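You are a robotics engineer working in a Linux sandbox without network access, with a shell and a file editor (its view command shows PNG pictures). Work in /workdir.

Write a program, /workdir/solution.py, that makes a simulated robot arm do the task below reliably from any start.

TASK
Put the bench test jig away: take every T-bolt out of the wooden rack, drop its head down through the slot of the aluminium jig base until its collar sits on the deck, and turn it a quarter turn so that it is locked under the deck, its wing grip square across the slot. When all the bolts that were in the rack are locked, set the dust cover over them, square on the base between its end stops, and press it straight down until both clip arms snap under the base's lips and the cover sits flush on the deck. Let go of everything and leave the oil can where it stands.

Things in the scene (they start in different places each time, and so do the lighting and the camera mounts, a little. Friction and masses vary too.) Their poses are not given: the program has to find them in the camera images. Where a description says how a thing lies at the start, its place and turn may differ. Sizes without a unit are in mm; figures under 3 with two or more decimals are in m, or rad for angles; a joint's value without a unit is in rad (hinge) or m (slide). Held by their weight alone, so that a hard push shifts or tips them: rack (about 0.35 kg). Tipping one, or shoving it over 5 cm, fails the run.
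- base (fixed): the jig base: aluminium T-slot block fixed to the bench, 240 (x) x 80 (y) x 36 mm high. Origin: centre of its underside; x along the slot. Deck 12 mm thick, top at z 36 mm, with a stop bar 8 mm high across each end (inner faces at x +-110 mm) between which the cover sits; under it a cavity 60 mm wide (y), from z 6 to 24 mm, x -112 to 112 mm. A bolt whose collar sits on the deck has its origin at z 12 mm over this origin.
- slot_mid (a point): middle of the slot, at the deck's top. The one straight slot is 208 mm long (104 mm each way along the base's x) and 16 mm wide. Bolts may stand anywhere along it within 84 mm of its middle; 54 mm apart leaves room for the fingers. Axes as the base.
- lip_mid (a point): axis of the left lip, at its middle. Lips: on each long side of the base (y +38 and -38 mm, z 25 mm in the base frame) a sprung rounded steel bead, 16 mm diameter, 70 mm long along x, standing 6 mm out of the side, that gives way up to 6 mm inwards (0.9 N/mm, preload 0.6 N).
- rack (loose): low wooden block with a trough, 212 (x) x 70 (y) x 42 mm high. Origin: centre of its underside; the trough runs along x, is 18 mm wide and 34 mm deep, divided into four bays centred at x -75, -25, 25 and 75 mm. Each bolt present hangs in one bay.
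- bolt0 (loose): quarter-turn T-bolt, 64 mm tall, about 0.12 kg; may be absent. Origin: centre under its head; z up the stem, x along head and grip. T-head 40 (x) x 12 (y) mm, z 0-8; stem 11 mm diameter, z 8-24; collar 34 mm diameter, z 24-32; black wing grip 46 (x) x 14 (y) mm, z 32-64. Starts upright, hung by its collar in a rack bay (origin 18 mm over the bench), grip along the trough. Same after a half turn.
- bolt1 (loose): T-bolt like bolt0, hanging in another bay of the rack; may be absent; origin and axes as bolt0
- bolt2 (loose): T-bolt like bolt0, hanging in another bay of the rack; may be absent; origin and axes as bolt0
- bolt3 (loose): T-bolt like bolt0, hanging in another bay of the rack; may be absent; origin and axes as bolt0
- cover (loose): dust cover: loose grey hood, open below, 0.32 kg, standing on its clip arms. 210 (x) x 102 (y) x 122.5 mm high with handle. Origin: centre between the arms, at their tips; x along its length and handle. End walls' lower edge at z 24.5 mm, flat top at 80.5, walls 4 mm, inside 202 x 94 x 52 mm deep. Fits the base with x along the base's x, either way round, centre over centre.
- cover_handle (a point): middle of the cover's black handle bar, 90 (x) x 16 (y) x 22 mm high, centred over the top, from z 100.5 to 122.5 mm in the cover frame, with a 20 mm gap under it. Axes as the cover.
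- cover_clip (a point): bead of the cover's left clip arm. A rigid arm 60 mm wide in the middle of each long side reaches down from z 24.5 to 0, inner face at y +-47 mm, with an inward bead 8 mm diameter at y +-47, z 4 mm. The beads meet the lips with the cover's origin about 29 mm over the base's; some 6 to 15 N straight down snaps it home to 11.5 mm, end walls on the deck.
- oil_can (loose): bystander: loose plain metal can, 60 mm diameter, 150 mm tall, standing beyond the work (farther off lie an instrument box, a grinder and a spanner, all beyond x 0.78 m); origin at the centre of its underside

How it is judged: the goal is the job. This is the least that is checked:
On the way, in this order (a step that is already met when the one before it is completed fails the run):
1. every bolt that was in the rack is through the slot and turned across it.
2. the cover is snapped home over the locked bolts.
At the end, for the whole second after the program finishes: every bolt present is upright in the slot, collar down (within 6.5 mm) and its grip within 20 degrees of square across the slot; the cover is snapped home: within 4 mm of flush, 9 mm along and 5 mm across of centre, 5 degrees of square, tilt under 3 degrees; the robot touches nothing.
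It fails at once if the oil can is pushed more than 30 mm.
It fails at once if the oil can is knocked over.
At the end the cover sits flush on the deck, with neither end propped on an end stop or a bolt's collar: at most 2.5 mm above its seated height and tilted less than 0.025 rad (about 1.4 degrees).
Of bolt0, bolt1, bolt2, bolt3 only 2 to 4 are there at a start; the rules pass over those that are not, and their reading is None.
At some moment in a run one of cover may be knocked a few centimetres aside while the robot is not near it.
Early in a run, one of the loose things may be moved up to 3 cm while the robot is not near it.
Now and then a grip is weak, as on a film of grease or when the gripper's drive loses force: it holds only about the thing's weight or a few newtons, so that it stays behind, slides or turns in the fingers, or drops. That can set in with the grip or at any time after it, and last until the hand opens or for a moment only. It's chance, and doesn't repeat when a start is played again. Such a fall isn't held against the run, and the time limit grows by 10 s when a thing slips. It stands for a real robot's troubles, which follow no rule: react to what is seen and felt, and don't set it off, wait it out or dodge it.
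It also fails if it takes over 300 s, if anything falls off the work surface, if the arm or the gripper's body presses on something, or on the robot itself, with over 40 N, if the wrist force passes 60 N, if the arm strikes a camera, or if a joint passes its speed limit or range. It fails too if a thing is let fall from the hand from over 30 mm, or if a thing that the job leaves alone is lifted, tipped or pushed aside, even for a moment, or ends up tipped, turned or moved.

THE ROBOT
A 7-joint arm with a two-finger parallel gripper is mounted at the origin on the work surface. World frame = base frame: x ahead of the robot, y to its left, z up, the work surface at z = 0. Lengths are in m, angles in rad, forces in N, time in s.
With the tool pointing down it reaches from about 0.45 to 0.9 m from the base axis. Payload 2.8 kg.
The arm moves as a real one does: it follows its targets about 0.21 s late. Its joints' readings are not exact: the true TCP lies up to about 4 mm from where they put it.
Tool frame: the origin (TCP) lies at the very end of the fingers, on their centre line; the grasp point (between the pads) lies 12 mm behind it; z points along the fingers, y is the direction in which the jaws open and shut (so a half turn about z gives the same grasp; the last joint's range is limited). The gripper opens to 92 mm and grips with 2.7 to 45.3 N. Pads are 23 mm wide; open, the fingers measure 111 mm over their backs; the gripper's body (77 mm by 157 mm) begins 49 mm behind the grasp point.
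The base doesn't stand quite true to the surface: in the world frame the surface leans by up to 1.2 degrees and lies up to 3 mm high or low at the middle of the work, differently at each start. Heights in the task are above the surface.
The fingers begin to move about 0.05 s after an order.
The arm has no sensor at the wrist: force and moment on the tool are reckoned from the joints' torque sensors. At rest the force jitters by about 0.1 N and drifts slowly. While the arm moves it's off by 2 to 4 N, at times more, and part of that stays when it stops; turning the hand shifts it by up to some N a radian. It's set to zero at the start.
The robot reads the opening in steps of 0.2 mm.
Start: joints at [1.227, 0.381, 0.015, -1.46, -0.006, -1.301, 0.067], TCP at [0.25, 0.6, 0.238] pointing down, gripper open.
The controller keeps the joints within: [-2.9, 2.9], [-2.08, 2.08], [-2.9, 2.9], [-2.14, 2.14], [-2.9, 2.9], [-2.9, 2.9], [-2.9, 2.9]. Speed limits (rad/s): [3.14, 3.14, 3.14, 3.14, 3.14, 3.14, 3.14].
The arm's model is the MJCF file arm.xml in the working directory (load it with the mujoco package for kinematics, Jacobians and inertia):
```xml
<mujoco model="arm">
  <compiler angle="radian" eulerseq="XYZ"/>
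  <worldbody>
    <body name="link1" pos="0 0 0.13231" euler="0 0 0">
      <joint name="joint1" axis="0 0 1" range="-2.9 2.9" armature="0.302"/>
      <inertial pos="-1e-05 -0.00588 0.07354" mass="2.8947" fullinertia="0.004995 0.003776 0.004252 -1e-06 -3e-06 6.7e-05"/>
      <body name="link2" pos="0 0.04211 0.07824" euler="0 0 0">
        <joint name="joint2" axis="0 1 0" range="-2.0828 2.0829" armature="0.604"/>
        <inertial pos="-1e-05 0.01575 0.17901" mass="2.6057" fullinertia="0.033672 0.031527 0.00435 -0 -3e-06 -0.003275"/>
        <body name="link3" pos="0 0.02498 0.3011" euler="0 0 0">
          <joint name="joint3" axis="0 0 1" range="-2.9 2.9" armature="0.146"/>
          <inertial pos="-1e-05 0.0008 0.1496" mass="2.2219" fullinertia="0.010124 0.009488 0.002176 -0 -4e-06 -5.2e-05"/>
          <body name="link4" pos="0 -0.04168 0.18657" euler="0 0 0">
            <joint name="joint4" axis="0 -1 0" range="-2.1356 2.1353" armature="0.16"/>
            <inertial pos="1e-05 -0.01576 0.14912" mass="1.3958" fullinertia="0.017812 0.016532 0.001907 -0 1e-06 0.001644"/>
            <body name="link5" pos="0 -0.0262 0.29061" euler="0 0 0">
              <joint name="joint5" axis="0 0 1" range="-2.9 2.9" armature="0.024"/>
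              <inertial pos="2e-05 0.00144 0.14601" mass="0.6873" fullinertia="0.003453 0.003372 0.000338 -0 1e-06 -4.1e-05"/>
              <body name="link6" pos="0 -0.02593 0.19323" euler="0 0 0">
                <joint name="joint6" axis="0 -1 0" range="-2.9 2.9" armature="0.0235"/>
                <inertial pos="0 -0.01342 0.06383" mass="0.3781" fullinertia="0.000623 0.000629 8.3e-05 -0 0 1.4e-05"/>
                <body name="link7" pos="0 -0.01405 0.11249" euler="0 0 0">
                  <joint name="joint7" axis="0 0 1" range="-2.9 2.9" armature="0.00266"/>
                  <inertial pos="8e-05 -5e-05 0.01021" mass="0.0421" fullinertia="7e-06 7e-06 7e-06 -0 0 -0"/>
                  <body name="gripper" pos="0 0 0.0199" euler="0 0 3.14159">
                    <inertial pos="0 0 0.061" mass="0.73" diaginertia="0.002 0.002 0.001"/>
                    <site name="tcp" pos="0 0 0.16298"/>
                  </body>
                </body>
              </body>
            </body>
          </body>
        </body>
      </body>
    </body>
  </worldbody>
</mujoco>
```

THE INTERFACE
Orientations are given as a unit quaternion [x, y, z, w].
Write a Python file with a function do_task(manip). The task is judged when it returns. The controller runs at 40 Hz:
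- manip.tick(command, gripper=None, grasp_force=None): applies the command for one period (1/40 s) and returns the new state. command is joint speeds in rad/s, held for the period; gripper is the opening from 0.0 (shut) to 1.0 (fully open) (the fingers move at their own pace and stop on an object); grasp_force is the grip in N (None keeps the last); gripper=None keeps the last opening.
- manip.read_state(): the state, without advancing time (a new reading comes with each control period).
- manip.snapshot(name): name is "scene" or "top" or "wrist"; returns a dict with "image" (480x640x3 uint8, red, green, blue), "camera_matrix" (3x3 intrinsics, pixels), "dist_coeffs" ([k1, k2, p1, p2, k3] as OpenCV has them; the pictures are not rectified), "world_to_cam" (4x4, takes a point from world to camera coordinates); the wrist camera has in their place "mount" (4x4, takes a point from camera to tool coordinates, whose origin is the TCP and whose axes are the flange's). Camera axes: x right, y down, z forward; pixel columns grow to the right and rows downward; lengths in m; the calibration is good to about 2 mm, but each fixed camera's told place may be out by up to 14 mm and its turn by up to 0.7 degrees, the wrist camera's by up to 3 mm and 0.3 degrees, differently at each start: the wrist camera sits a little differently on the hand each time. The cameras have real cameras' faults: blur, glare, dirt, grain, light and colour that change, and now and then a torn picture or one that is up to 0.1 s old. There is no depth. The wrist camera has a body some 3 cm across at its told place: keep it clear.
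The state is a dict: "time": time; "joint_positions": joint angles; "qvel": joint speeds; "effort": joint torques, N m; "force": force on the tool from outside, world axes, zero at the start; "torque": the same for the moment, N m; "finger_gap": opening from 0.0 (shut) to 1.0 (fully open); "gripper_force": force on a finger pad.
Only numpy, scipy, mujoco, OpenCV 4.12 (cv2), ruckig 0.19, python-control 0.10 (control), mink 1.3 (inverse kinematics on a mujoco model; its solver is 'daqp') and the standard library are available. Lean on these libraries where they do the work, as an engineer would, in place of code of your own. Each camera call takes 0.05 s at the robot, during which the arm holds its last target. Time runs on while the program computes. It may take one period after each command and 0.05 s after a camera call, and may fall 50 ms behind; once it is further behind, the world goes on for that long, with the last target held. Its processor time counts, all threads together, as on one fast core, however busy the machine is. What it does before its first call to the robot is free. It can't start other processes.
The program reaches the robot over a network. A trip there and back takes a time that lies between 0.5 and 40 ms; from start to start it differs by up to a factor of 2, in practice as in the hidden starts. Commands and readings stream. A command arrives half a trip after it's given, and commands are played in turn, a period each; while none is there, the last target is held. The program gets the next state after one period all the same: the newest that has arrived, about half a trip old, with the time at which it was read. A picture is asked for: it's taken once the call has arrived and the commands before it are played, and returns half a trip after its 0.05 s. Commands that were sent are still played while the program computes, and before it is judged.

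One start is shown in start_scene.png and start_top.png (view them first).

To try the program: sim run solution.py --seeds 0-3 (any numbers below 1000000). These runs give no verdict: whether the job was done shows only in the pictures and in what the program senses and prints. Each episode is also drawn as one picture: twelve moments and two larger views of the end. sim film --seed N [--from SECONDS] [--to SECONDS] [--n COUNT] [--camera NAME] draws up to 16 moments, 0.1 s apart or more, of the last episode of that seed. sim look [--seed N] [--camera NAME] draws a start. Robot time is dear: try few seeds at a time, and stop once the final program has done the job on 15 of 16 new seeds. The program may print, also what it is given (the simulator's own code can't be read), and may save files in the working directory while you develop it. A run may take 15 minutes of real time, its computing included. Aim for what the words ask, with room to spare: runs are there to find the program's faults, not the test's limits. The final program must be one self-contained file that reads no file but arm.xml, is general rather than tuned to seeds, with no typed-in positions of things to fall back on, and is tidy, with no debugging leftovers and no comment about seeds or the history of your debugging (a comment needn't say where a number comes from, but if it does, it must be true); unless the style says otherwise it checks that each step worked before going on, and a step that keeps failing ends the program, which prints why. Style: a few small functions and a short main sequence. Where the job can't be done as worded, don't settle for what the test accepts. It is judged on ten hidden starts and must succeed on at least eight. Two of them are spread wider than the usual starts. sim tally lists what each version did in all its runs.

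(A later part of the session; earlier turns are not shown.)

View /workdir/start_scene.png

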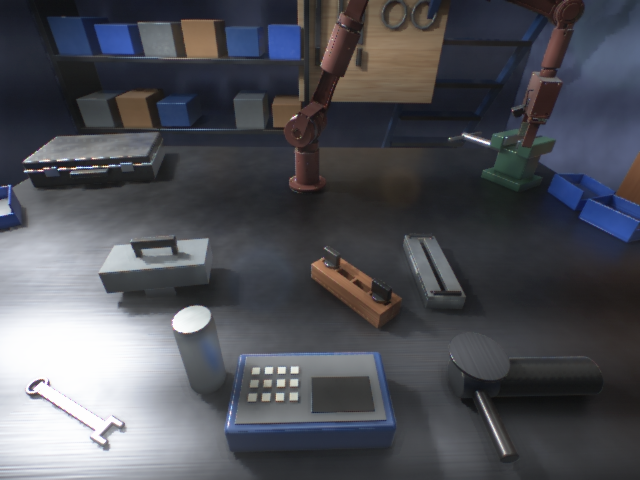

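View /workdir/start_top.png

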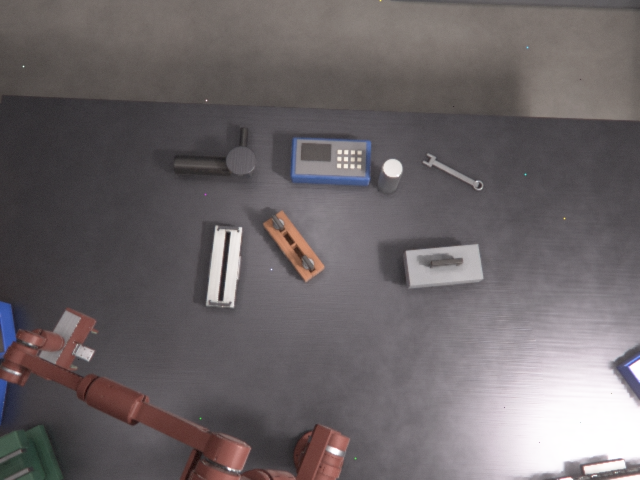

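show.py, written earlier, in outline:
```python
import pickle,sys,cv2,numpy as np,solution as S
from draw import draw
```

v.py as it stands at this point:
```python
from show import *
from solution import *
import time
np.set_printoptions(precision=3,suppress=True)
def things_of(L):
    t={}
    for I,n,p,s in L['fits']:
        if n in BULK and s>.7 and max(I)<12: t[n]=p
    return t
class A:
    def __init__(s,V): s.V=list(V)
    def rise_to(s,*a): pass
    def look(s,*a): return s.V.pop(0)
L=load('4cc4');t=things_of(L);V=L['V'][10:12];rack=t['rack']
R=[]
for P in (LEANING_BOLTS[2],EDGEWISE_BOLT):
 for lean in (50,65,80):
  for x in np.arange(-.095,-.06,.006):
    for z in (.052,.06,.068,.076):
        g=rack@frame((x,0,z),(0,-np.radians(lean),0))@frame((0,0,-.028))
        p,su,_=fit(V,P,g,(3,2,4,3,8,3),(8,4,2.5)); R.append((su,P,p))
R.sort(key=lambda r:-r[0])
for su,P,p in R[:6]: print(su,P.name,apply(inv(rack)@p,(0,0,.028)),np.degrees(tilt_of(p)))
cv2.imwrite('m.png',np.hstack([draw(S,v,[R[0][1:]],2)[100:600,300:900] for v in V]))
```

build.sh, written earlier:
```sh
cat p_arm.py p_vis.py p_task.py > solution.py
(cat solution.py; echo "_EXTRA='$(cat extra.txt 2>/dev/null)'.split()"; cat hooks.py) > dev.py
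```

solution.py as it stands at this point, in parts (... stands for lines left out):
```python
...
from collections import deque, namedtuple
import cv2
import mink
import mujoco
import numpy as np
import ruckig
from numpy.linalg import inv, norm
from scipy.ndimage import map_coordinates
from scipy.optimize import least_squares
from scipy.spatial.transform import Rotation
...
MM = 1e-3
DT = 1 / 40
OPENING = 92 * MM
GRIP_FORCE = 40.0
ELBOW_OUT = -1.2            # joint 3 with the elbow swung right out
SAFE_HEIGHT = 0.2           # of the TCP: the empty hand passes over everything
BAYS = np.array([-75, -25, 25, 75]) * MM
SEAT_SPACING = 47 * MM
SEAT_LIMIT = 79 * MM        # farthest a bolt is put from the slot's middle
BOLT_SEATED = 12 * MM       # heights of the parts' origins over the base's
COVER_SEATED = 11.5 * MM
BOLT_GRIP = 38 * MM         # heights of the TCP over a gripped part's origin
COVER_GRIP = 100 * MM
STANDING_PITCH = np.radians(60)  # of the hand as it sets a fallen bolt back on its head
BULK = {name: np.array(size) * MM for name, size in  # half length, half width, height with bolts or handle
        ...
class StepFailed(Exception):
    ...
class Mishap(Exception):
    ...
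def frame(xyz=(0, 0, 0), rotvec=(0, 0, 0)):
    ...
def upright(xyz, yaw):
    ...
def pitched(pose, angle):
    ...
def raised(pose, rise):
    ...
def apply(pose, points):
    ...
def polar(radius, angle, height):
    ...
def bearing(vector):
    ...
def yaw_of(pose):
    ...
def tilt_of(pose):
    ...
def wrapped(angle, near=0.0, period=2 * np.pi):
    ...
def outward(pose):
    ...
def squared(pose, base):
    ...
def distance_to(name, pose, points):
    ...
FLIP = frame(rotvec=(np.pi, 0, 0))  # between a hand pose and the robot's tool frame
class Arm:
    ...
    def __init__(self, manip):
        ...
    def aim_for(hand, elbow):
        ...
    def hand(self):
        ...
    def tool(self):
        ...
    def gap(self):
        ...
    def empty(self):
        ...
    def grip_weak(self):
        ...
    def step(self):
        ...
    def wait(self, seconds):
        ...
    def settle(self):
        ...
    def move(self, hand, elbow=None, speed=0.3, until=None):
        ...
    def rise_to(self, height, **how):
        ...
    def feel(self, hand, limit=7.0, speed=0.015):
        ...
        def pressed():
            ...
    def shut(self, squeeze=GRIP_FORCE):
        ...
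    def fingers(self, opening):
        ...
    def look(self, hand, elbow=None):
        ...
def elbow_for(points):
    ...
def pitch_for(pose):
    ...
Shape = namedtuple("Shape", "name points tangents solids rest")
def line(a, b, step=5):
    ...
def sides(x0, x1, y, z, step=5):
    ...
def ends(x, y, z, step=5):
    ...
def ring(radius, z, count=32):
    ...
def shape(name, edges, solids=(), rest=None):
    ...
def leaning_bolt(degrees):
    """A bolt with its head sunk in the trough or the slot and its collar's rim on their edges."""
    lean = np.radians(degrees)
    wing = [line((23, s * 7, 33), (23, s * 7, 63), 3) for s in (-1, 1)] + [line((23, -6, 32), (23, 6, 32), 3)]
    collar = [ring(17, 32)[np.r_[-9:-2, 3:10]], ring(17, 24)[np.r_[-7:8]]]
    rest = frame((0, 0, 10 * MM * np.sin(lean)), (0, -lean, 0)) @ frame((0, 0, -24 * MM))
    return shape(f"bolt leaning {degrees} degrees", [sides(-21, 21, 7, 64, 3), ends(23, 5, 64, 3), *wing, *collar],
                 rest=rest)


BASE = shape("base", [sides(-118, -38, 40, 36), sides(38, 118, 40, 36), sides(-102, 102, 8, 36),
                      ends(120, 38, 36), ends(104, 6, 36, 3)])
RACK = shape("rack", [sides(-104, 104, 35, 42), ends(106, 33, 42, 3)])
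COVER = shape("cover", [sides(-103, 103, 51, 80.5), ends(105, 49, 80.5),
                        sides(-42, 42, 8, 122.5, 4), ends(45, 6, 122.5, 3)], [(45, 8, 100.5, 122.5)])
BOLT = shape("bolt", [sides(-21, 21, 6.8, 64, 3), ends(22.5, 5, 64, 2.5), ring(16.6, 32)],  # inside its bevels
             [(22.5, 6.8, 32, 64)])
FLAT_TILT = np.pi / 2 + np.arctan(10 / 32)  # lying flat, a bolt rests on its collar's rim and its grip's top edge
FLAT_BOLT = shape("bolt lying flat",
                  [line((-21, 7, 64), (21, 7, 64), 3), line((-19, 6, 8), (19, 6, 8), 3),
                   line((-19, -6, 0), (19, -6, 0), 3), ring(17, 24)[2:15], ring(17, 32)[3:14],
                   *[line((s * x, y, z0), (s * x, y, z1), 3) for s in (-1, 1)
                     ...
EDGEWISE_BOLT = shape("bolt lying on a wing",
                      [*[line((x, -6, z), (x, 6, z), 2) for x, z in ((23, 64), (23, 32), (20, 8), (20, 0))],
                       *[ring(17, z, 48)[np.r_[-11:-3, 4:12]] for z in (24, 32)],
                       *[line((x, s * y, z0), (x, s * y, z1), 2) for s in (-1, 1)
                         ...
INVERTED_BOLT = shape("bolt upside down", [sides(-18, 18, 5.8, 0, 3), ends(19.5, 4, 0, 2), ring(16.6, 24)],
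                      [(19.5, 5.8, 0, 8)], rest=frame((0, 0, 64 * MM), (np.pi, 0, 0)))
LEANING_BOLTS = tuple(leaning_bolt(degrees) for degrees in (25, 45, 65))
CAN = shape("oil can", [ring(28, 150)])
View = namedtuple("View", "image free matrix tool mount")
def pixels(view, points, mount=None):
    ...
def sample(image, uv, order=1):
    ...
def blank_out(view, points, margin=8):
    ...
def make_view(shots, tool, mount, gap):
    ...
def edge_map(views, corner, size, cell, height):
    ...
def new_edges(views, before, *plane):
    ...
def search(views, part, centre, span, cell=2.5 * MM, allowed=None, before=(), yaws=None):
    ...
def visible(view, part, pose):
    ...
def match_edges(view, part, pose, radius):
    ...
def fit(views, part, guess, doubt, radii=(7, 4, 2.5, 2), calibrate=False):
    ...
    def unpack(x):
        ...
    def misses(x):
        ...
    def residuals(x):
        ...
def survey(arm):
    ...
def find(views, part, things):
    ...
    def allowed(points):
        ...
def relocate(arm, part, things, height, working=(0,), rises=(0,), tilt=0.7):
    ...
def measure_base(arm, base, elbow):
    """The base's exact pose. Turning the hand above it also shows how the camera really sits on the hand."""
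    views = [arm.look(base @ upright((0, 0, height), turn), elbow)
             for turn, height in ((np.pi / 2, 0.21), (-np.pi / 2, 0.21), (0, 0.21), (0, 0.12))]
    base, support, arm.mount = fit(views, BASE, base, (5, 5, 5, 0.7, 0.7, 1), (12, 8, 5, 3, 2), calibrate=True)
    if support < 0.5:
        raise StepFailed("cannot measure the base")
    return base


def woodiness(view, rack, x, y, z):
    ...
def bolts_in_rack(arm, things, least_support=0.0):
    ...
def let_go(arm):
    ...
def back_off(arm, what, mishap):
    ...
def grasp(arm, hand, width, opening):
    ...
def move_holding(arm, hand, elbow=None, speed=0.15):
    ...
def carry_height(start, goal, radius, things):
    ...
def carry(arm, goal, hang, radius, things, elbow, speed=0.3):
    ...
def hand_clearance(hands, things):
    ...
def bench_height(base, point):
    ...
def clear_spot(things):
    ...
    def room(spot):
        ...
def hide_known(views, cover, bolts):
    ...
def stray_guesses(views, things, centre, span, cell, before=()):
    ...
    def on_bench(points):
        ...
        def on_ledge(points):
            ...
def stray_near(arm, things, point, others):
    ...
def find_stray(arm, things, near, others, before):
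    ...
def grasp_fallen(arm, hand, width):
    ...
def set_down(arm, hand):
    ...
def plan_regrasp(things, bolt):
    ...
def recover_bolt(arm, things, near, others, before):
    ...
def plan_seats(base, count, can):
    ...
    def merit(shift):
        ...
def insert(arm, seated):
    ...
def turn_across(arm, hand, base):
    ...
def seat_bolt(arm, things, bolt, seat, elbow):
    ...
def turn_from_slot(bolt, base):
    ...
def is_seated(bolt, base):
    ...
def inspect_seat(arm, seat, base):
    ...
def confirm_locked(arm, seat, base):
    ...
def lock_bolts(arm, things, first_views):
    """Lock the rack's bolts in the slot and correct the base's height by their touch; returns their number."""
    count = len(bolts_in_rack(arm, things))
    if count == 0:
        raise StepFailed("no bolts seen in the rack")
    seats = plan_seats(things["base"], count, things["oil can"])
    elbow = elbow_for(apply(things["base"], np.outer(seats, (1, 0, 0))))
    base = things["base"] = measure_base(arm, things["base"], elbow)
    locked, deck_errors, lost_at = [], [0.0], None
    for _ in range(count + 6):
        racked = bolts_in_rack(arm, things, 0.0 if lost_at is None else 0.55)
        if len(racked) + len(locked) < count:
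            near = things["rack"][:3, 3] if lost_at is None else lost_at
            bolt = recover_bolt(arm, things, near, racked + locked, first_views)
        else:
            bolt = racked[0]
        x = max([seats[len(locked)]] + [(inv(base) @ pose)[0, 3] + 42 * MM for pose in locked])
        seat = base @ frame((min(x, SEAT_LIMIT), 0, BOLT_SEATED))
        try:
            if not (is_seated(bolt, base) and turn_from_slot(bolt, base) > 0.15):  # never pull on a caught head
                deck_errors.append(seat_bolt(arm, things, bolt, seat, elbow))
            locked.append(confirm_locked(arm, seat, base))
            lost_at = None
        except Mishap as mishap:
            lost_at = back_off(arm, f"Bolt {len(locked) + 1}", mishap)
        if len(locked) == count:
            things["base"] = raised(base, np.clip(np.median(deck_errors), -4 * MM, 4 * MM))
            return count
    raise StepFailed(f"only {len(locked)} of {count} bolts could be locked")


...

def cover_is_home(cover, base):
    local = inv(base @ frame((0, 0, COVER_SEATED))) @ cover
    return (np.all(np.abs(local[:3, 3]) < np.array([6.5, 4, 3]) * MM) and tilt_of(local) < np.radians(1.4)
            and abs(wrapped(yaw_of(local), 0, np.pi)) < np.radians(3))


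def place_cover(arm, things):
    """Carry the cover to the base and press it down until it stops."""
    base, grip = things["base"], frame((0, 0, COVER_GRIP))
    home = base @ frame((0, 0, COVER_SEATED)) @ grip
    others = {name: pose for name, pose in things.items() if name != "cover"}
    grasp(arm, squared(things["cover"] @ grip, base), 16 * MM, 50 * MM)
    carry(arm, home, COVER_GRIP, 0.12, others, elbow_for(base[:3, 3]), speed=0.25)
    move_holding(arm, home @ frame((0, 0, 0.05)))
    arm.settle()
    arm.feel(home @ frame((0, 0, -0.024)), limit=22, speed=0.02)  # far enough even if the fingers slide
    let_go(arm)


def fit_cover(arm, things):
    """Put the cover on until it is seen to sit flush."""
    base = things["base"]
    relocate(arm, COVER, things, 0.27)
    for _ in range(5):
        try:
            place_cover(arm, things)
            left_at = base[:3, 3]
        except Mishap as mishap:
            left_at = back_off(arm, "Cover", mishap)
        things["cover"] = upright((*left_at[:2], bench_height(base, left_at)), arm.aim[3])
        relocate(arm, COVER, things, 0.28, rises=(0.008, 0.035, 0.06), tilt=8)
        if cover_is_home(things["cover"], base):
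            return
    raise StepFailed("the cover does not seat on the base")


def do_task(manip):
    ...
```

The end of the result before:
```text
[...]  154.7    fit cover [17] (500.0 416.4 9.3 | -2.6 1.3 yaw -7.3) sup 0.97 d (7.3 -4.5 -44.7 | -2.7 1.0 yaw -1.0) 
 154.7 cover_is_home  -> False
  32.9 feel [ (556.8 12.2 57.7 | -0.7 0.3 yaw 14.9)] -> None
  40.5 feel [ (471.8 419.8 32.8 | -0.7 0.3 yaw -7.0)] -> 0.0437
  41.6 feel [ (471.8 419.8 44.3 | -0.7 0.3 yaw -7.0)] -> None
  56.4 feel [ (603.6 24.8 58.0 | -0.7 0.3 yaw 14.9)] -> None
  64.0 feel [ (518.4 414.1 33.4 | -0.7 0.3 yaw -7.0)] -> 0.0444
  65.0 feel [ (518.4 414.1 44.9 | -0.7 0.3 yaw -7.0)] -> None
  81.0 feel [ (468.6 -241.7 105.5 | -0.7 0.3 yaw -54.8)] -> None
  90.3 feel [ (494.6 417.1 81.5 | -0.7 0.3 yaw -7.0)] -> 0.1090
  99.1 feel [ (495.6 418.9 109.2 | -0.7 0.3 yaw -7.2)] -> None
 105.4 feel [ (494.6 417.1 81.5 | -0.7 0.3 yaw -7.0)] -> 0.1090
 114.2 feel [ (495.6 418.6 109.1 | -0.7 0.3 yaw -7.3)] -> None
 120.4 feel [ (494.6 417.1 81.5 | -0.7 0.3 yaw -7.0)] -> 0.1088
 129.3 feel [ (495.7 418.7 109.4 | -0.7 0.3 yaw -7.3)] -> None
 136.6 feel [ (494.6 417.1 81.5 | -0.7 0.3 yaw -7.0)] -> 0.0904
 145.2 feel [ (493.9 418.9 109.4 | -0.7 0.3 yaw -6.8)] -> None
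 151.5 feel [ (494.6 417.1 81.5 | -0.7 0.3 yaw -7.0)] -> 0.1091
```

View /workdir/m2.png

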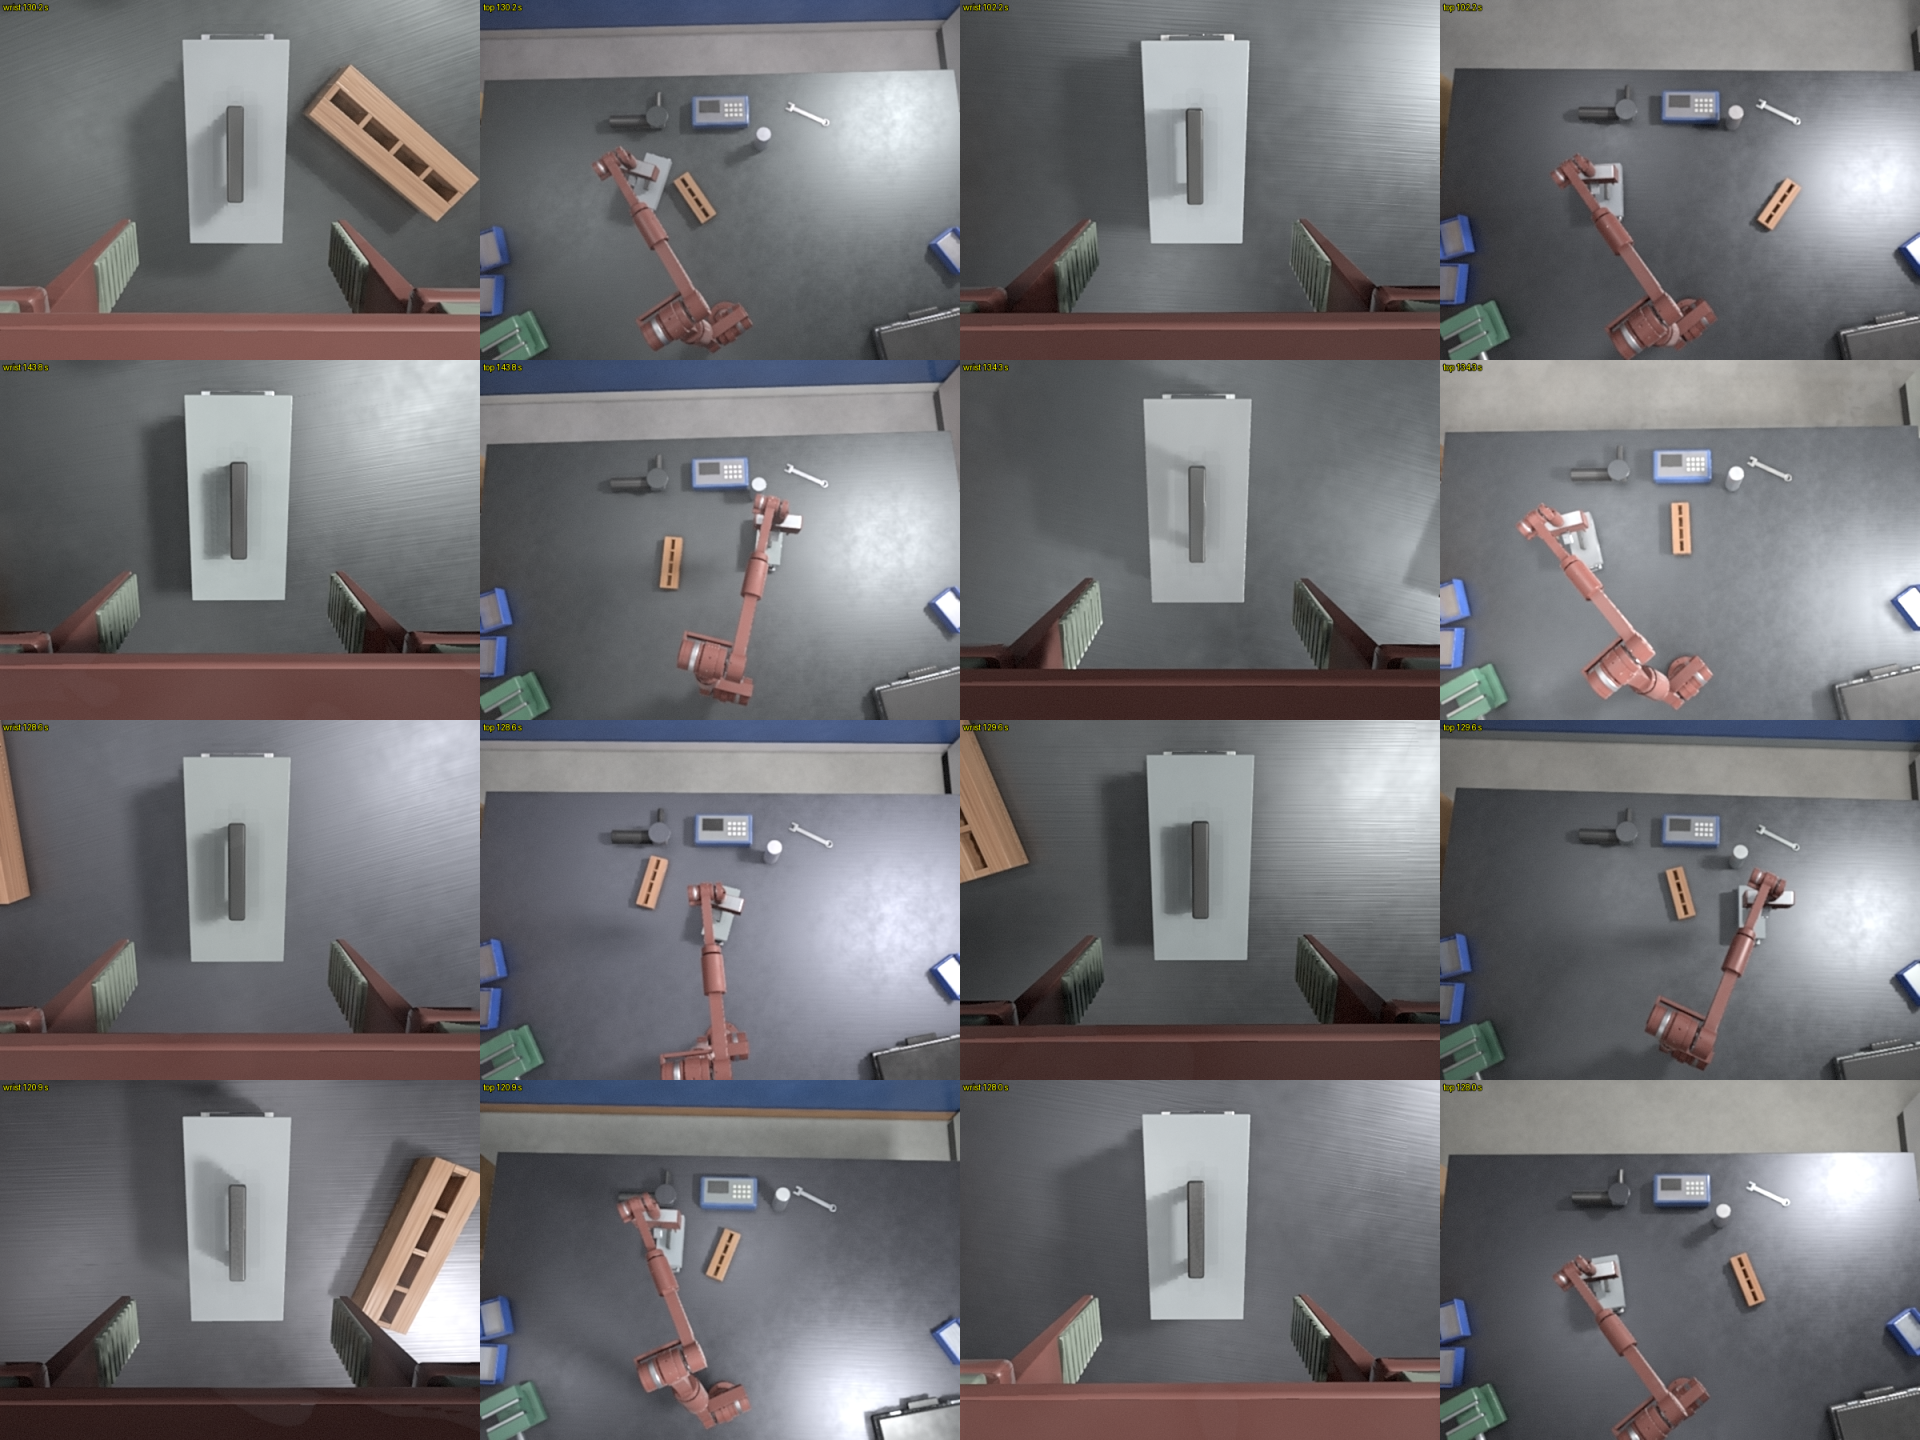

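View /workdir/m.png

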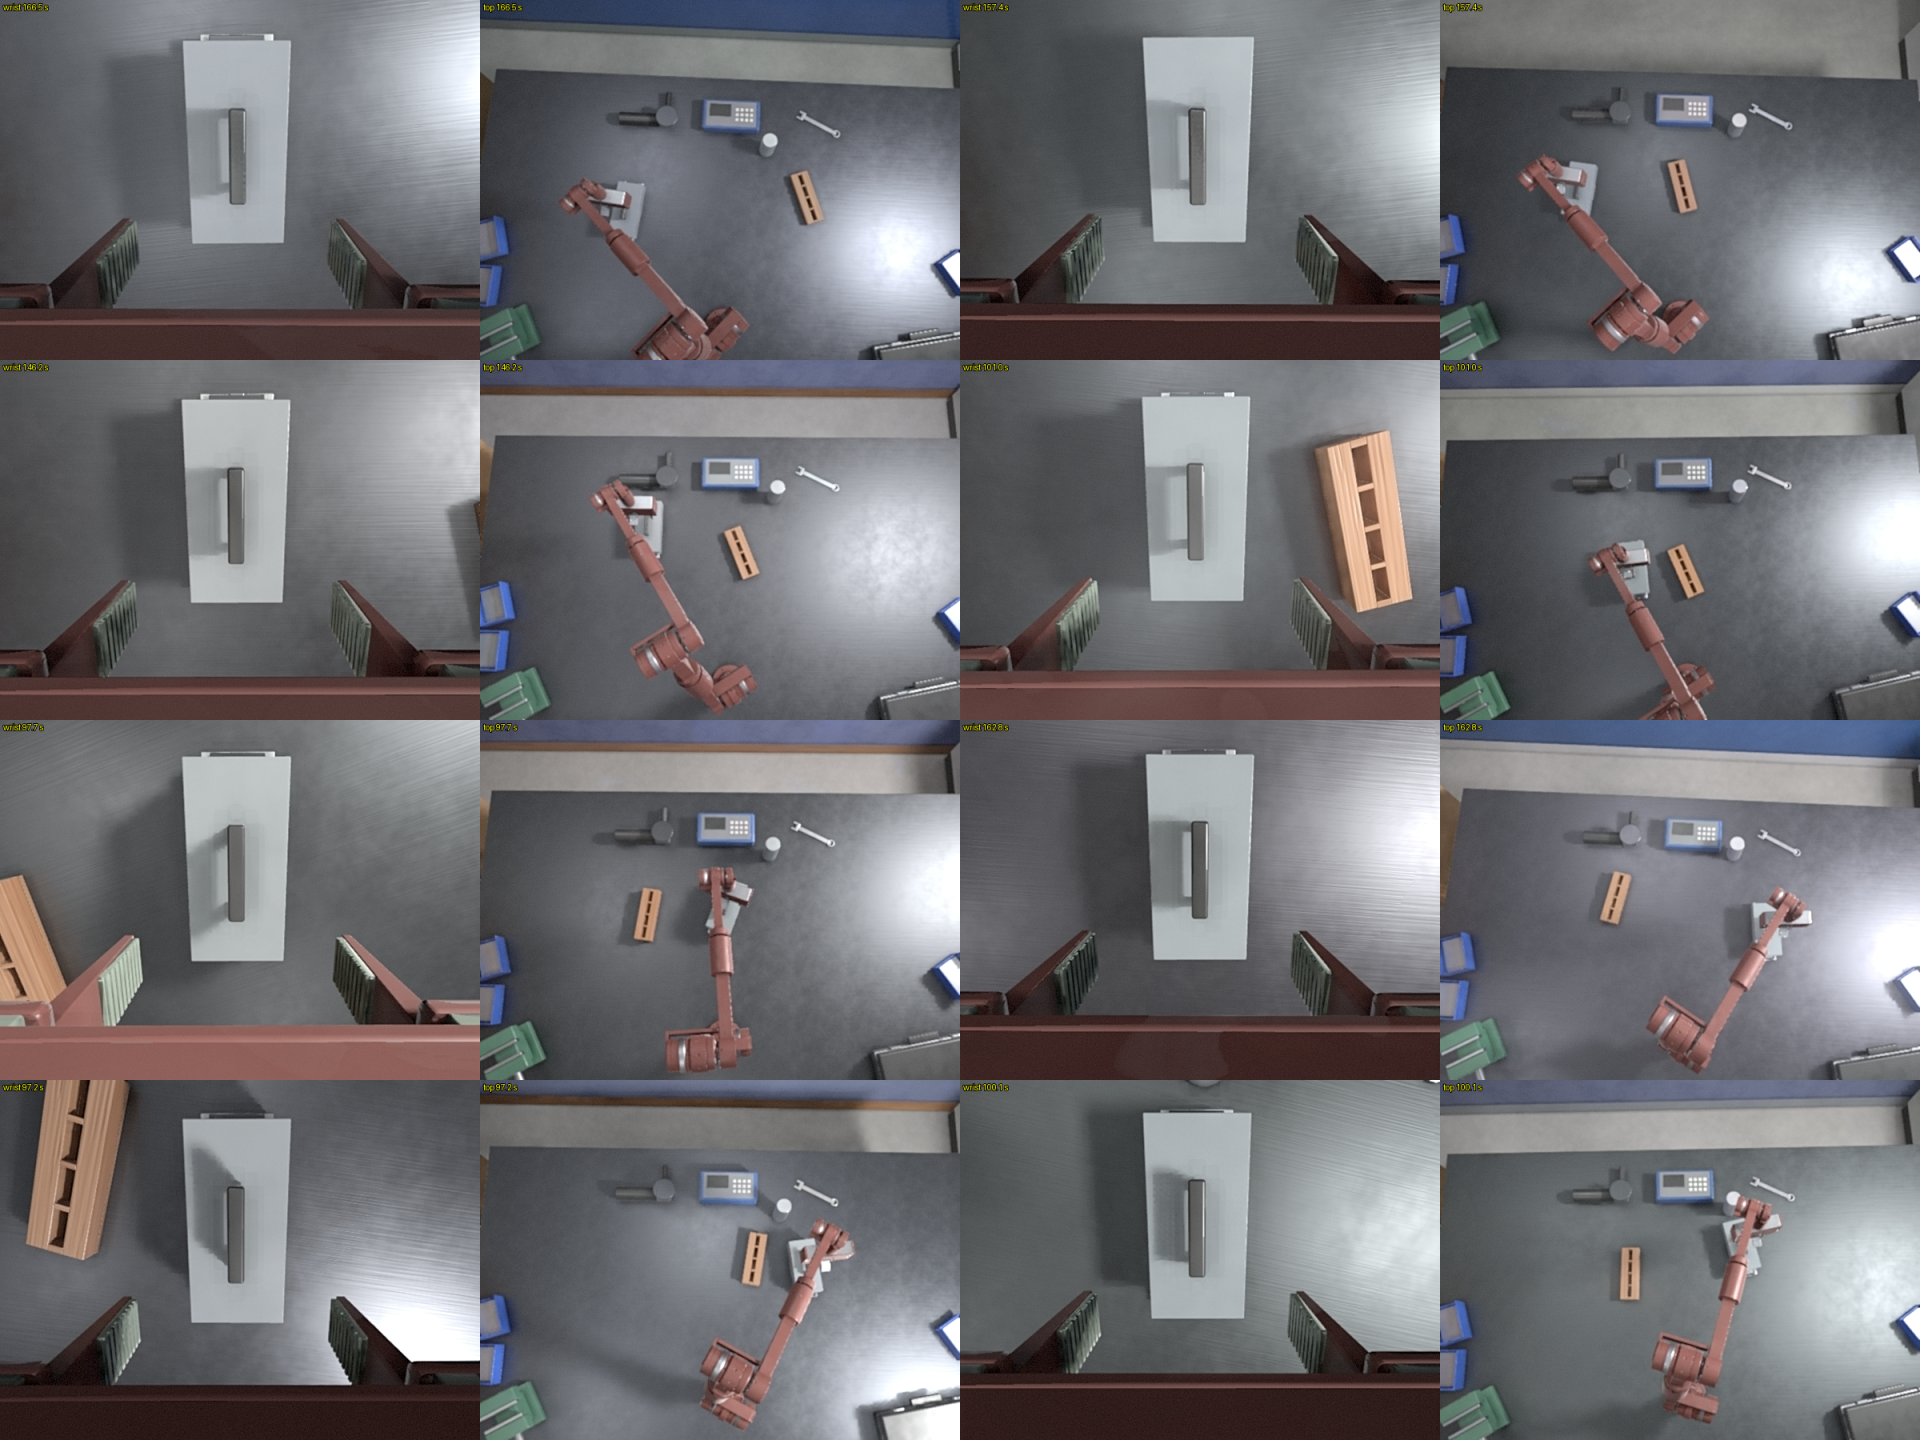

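```bash
cd /workdir; python show.py 8bcd ev | grep mount; cat > v.py <<'E'
from show import *
from solution import *
np.set_printoptions(precision=1,suppress=True,linewidth=200)
L=load('8bcd'); base=[p for I,n,p,s in L['fits'] if n=='base'][1]; mount=L['V'][8].mount
rows=[]
for i in (4,5,6,7):
    v=L['V'][i]._replace(mount=mount); im=draw(S,v,[(BASE,base)],4); r=[]
    for x in (.108,-.108):
        u,w=(pixels(v,apply(base,(x,0,.036)))*4).astype(int); r.append(cv2.getRectSubPix(im,(480,480),(int(u),int(w))))
    rows.append(np.vstack(r))
cv2.imwrite('m.png',np.hstack(rows))
T=L['T'];T=T[(T[:,0]>86.5)&(T[:,0]<91)]
for r in T[::6]: print('%.1f'%r[0],apply(inv(base),r[4:7])*1e3,apply(inv(base),r[1:4])*1e3,r[7:10])
E
python v.py
```

View /workdir/m.png

```text
  24.5    fit base [4, 5, 6, 7] (495.7 416.7 -6.9 | -0.7 0.3 yaw -7.0) sup 0.87 d (2.5 1.6 -0.3 | 0.0 1.1 yaw 0.0) mount (-3.3 1.0 0.2 | -0.1 0.1 yaw 0.0)
86.5 [  0.2  -0.8 167.9] [  0.   -0.  162.4] [ 0.9  0.8 -0.6]
86.7 [  0.1  -0.4 163.8] [  0.   -0.  162.4] [ 2.   1.6 -2.9]
86.8 [  0.2  -0.2 163. ] [  0.   -0.  162.4] [ 1.9  0.7 -1.8]
87.0 [  0.2  -0.2 162.7] [  0.   -0.  162.4] [ 1.4  0.9 -1.2]
87.1 [  0.2  -0.1 162.6] [  0.   -0.  162.4] [ 1.4  0.6 -1.3]
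87.3 [  0.2  -0.2 162.4] [  0.  -0. 160.] [ 0.5  0.9 -0.9]
87.4 [  0.2  -0.2 160.8] [  0.  -0. 157.] [-1.1 -0.2 -1.6]
87.6 [  0.1  -0.2 158.2] [  0.  -0. 154.] [ 0.3 -0.1 -0.6]
87.7 [  0.1  -0.1 155.2] [  0.  -0. 151.] [ 0.9  0.5 -1.5]
87.9 [ -0.1   0.1 152.3] [  0.  -0. 148.] [-0.5  1.6 -1. ]
88.0 [ -0.2   0.1 149.3] [  0.  -0. 145.] [ 1.3 -0.4 -1.6]
88.2 [ -0.2   0.1 146.3] [  0.  -0. 142.] [ 0.6  0.7 -2.1]
88.3 [ -0.2   0.2 143.3] [  0.  -0. 139.] [ 3.3  0.9 -1.7]
88.5 [ -0.3   0.2 140.3] [  0.  -0. 136.] [ 2.8  0.1 -1.4]
88.6 [ -0.3   0.3 137.3] [  0.  -0. 133.] [ 1.   1.4 -0.3]
88.8 [ -0.2   0.2 134.3] [  0.  -0. 130.] [ 0.8 -0.5 -1.7]
88.9 [ -0.1   0.1 131.3] [  0.  -0. 127.] [ 0.9  2.1 -1.3]
89.1 [  0.2   0.3 128.9] [  0.  -0. 124.] [ 0.3 -0.4  0.9]
89.2 [  0.4   0.4 126.2] [  0.  -0. 121.] [-0.5  0.3  1.3]
89.4 [  0.3   0.3 122.4] [  0.  -0. 118.] [0.6 1.8 0.5]
89.5 [  0.1   0.4 118.7] [  0.  -0. 115.] [-1.   0.5  0.5]
89.7 [ -0.5   0.9 117.6] [  0.  -0. 112.] [-1.9 -1.1  3.8]
89.8 [ -0.7   1.5 116.2] [  0.  -0. 109.] [-2.6 -1.7 11.5]
90.0 [  0.6   2.  116. ] [  0.  -0. 106.] [-6.  -2.3 19. ]
90.1 [  1.4   2.6 115.9] [  0.2  -0.  115.9] [-6.2 -2.5 26.3]
90.3 [  1.4   2.2 116.1] [  0.2  -0.  115.9] [ 0.7  0.5 14.3]
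90.4 [  1.4   1.7 116.2] [  0.2  -0.  115.9] [ 0.9 -0.5  5.9]
90.6 [  0.5  -1.3 114.4] [  0.2  -0.  115.9] [2.  2.8 0.4]
90.7 [  0.7  -1.1 114.6] [  0.2  -0.  115.9] [ 0.7  1.5 -1.2]
90.9 [  0.6  -1.4 114.6] [  0.2  -0.  115.9] [ 1.3  1.2 -1.9]
```

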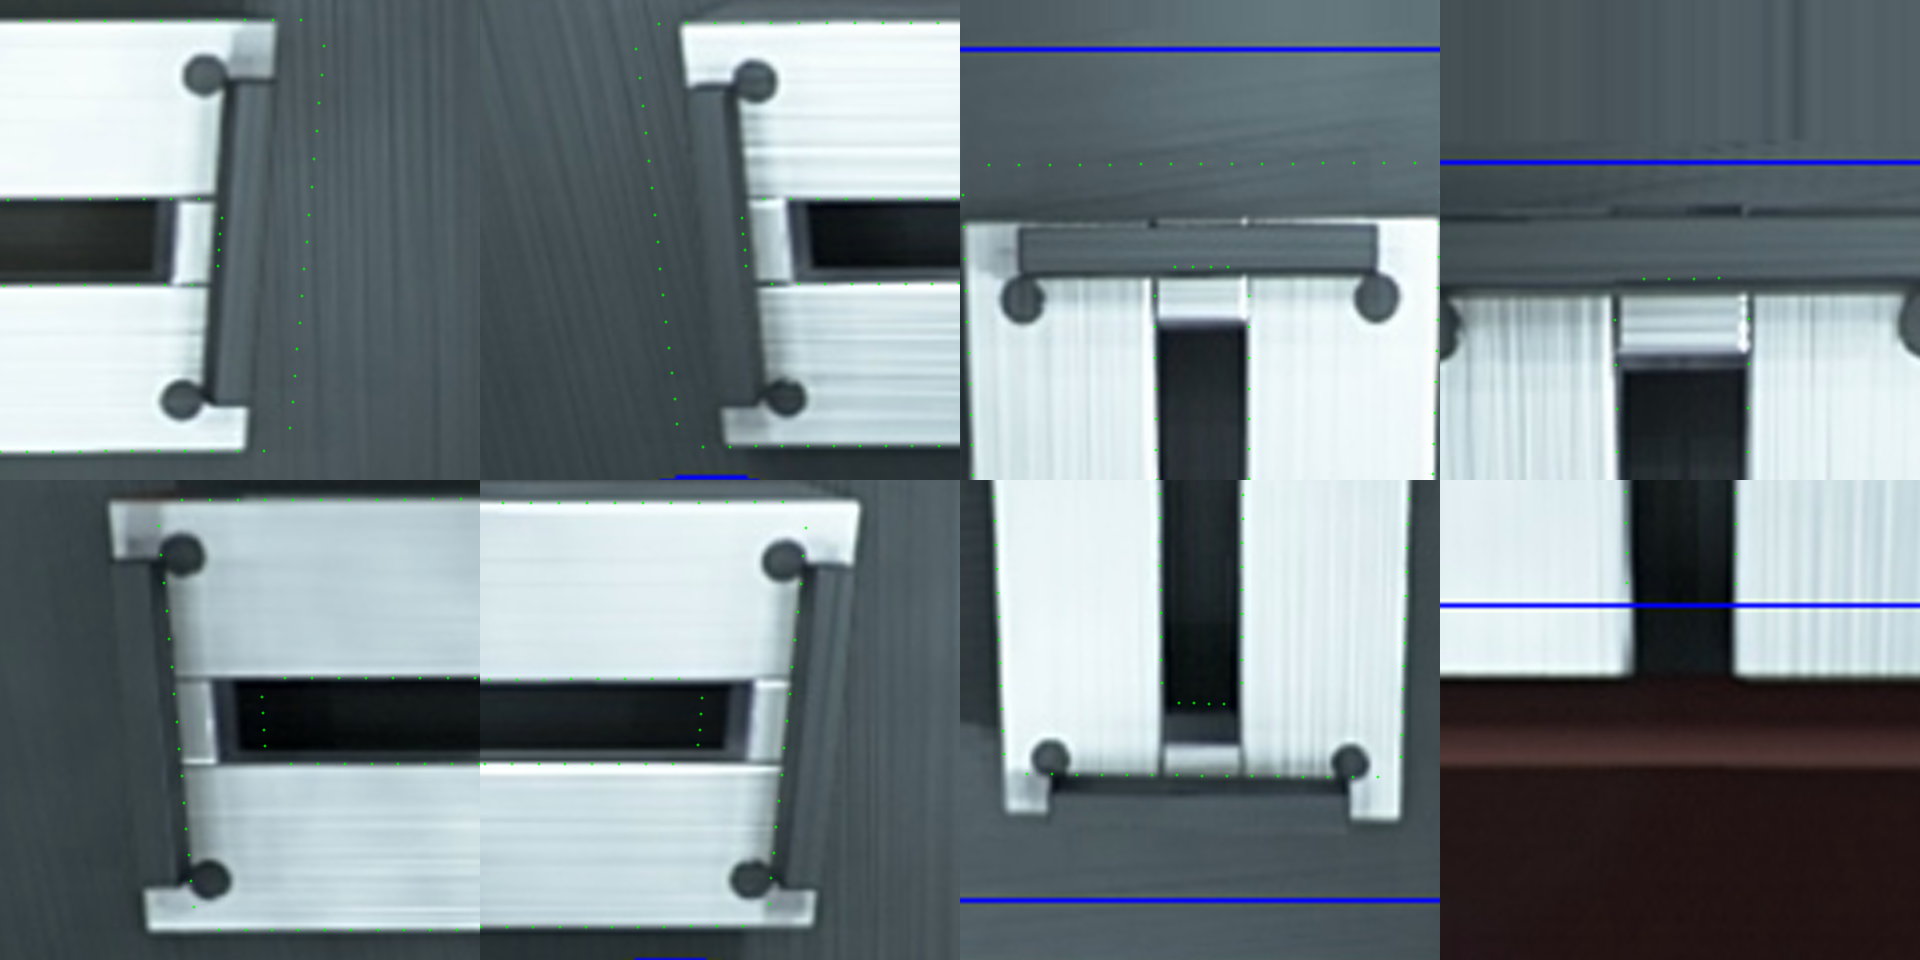

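```bash
cd /workdir; python - <<'E'
def sub(s,a,b):
    assert a in s,a
    return s.replace(a,b)
s=open('p_vis.py').read()
s=sub(s,'''                      ends(120, 38, 36), ends(104, 6, 36, 3)])''','''                      ends(104, 6, 36, 2), ends(110, 21, 36, 3),  # the slot's ends and the stop bars' feet
                      *[line((x, s * 32, 36), (x, s * 39, 36), 1.5) for x in (-120, 120) for s in (-1, 1)]])''')
open('p_vis.py','w').write(s)
s=open('p_task.py').read()
s=sub(s,'''    base, support, arm.mount = fit(views, BASE, base, (5, 5, 5, 0.7, 0.7, 1), (12, 8, 5, 3, 2), calibrate=True)
''','''    fits = [fit(views, BASE, base @ frame((x * MM, 0, 0)), (5, 5, 5, 0.7, 0.7, 1), (12, 8, 5, 3, 2), calibrate=True)
            for x in (-10, -5, 0, 5, 10)]  # the parallel edges at the base's ends are easily mistaken for one another
    base, support, arm.mount = max(fits, key=lambda result: result[1])
''')
s=sub(s,'''def place_cover(''','''def propped_end(cover, base):
    """+1 or -1 if the cover is on the base with that end of it resting on a stop bar, else 0."""
    local = inv(base) @ cover
    on_base = norm(local[:2, 3]) < 15 * MM and local[2, 3] < COVER_SEATED + 8 * MM
    return -np.sign(local[0, 2]) if on_base and abs(local[0, 2]) > np.radians(1.2) else 0


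def place_cover(''')
s=sub(s,'''    grasp(arm, squared(things["cover"] @ grip, base), 16 * MM, 50 * MM)
''','''    handle = things["cover"] @ grip
    grasp(arm, handle if propped_end(things["cover"], base) else squared(handle, base), 16 * MM, 50 * MM)
''')
s=sub(s,'''    base = things["base"]
    relocate(arm, COVER, things, 0.27)
    for _ in range(5):
''','''    relocate(arm, COVER, things, 0.27)
    for _ in range(5):
        base = things["base"]
''')
s=sub(s,'''            return
    raise StepFailed("the cover''','''            return
        things["base"] = base @ frame((-3 * MM * propped_end(things["cover"], base), 0, 0))
    raise StepFailed("the cover''')
open('p_task.py','w').write(s)
E
sh build.sh; awk 'length>120{print FILENAME": "FNR}' solution.py; python -m pyflakes solution.py; cat > v.py <<'E'
from show import *
from solution import *
import glob,time
np.set_printoptions(precision=1,suppress=True,linewidth=200)
for n in '8bcd 9ed5 a217 3e1a 2b88 ca6e ff88 fad5 eef7 4077 2cd4 c297 8855 7326 b164 5c43 c9c2 c917 ceb0 c4f1 bda7'.split():
    L=load(n); old=[p for I,nm,p,s in L['fits'] if nm=='base'][1]
    V=L['V'][:3]; r,sc=search(V,BASE,np.array((.53,0,0)),(.25,.54)); b=fit(V,BASE,r,(4,4,6,.7,.7,2))[0]; t=time.time()
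    F=[fit(L['V'][4:8],BASE,b@frame((x*MM,0,0)),(5,5,5,.7,.7,1),(12,8,5,3,2),calibrate=True) for x in (-10,-5,0,5,10)]
    best=max(F,key=lambda f:f[1])
    print(n,'%.2f'%sc,'%.1fs'%(time.time()-t),'survey',(inv(old)@b)[0,3].round(4),'best',(inv(old)@best[0])[:3,3]*1e3,' '.join('%.1f:%.2f'%((inv(old)@f[0])[0,3]*1e3,f[1]) for f in F))
    if n=='8bcd':
        C=[p for I,nm,p,s in L['fits'] if nm=='cover']; print(propped_end(C[-1],old),propped_end(C[-1],best[0]))
E
python v.py
```

```text
8bcd 0.91 1.3s survey -0.003 best [-8.7 -0.3  1.1] -8.7:1.00 -8.7:1.00 -8.7:1.00 -8.7:1.00 0.6:0.84
1.0 1.0
9ed5 0.87 1.4s survey -0.001 best [ 0.1 -0.1 -0. ] -3.6:0.72 0.1:0.98 0.1:0.98 0.1:0.98 0.3:0.94
a217 0.89 1.3s survey -0.0038 best [-1.8  0.1  2.5] -6.5:0.82 -1.8:0.93 -1.8:0.94 -1.8:0.93 0.0:0.89
3e1a 0.86 1.3s survey -0.0009 best [-0.2 -0.  -0.1] -0.2:0.96 -0.2:0.96 -0.2:0.96 -0.2:0.96 -0.2:0.96
2b88 0.90 1.3s survey -0.0002 best [ 0.4 -0.2  1. ] -1.5:0.89 0.4:0.99 0.4:0.99 0.4:0.99 0.4:0.99
ca6e 0.91 1.3s survey 0.0006 best [-0.  -0.1  0.1] -0.3:0.96 -0.2:0.96 -0.2:0.96 -0.2:0.96 -0.0:0.97
ff88 0.91 1.3s survey 0.0041 best [ 0.  -0.   0.1] 0.0:0.99 0.0:0.99 0.0:0.99 0.0:0.99 9.9:0.85
fad5 0.86 1.5s survey 0.0008 best [ 0.1 -0.1  0.3] -1.4:0.89 0.1:0.98 0.1:0.98 0.1:0.98 1.1:0.91
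eef7 0.92 1.3s survey -0.0003 best [-0.   0.   0.2] -1.0:0.93 -0.0:0.96 -0.0:0.96 -0.0:0.96 -0.0:0.97
4077 0.87 1.3s survey -0.0008 best [ 0.  -0.1  0.2] -3.9:0.85 -0.0:0.98 -0.0:0.98 0.0:0.98 0.0:0.98
2cd4 0.85 1.3s survey 0.0019 best [-0.  -0.1  0.1] -0.0:0.99 -0.0:0.99 -0.0:0.99 -0.0:0.99 6.5:0.80
c297 0.92 1.4s survey 0.0035 best [ 0.2 -0.   0.1] 0.2:0.98 0.2:0.98 0.2:0.98 0.2:0.98 9.4:0.84
8855 0.67 1.2s survey -0.0023 best [ 0.  -0.1  0.3] -1.4:0.91 0.0:0.99 0.0:0.99 0.0:0.99 0.0:0.99
7326 0.90 1.3s survey -0.0006 best [ 0.  -0.1  0.5] 0.0:0.98 0.0:0.98 0.0:0.98 0.0:0.98 -0.0:0.98
b164 0.88 1.3s survey 0.0017 best [0.1 0.  0.4] 0.1:0.97 0.0:0.96 0.0:0.96 0.0:0.96 6.8:0.80
5c43 0.77 1.3s survey -0.0011 best [ 0.2 -0.1  0.2] -0.8:0.93 -0.8:0.94 -0.7:0.94 0.1:0.95 0.2:0.97
c9c2 0.85 1.3s survey -0.0006 best [0.1 0.  0.1] 0.2:0.98 0.1:0.98 0.2:0.98 0.1:0.98 0.2:0.98
c917 0.91 1.3s survey 0.0012 best [0.  0.  0.1] -1.2:0.92 -1.2:0.93 -1.2:0.93 0.0:0.96 0.2:0.91
ceb0 0.89 1.3s survey -0.0003 best [-0.  -0.1  0.3] -0.0:0.99 -0.0:0.99 -0.0:0.99 -0.0:0.99 6.1:0.81
c4f1 0.90 1.3s survey 0.0008 best [ 0.1  0.1 -0.1] 0.1:0.99 0.1:0.99 0.1:0.99 0.1:0.99 6.4:0.81
bda7 0.89 1.3s survey -0.0014 best [ 0.4 -0.1  0.2] 0.4:0.97 0.4:0.97 0.4:0.98 0.4:0.98 2.3:0.86
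```

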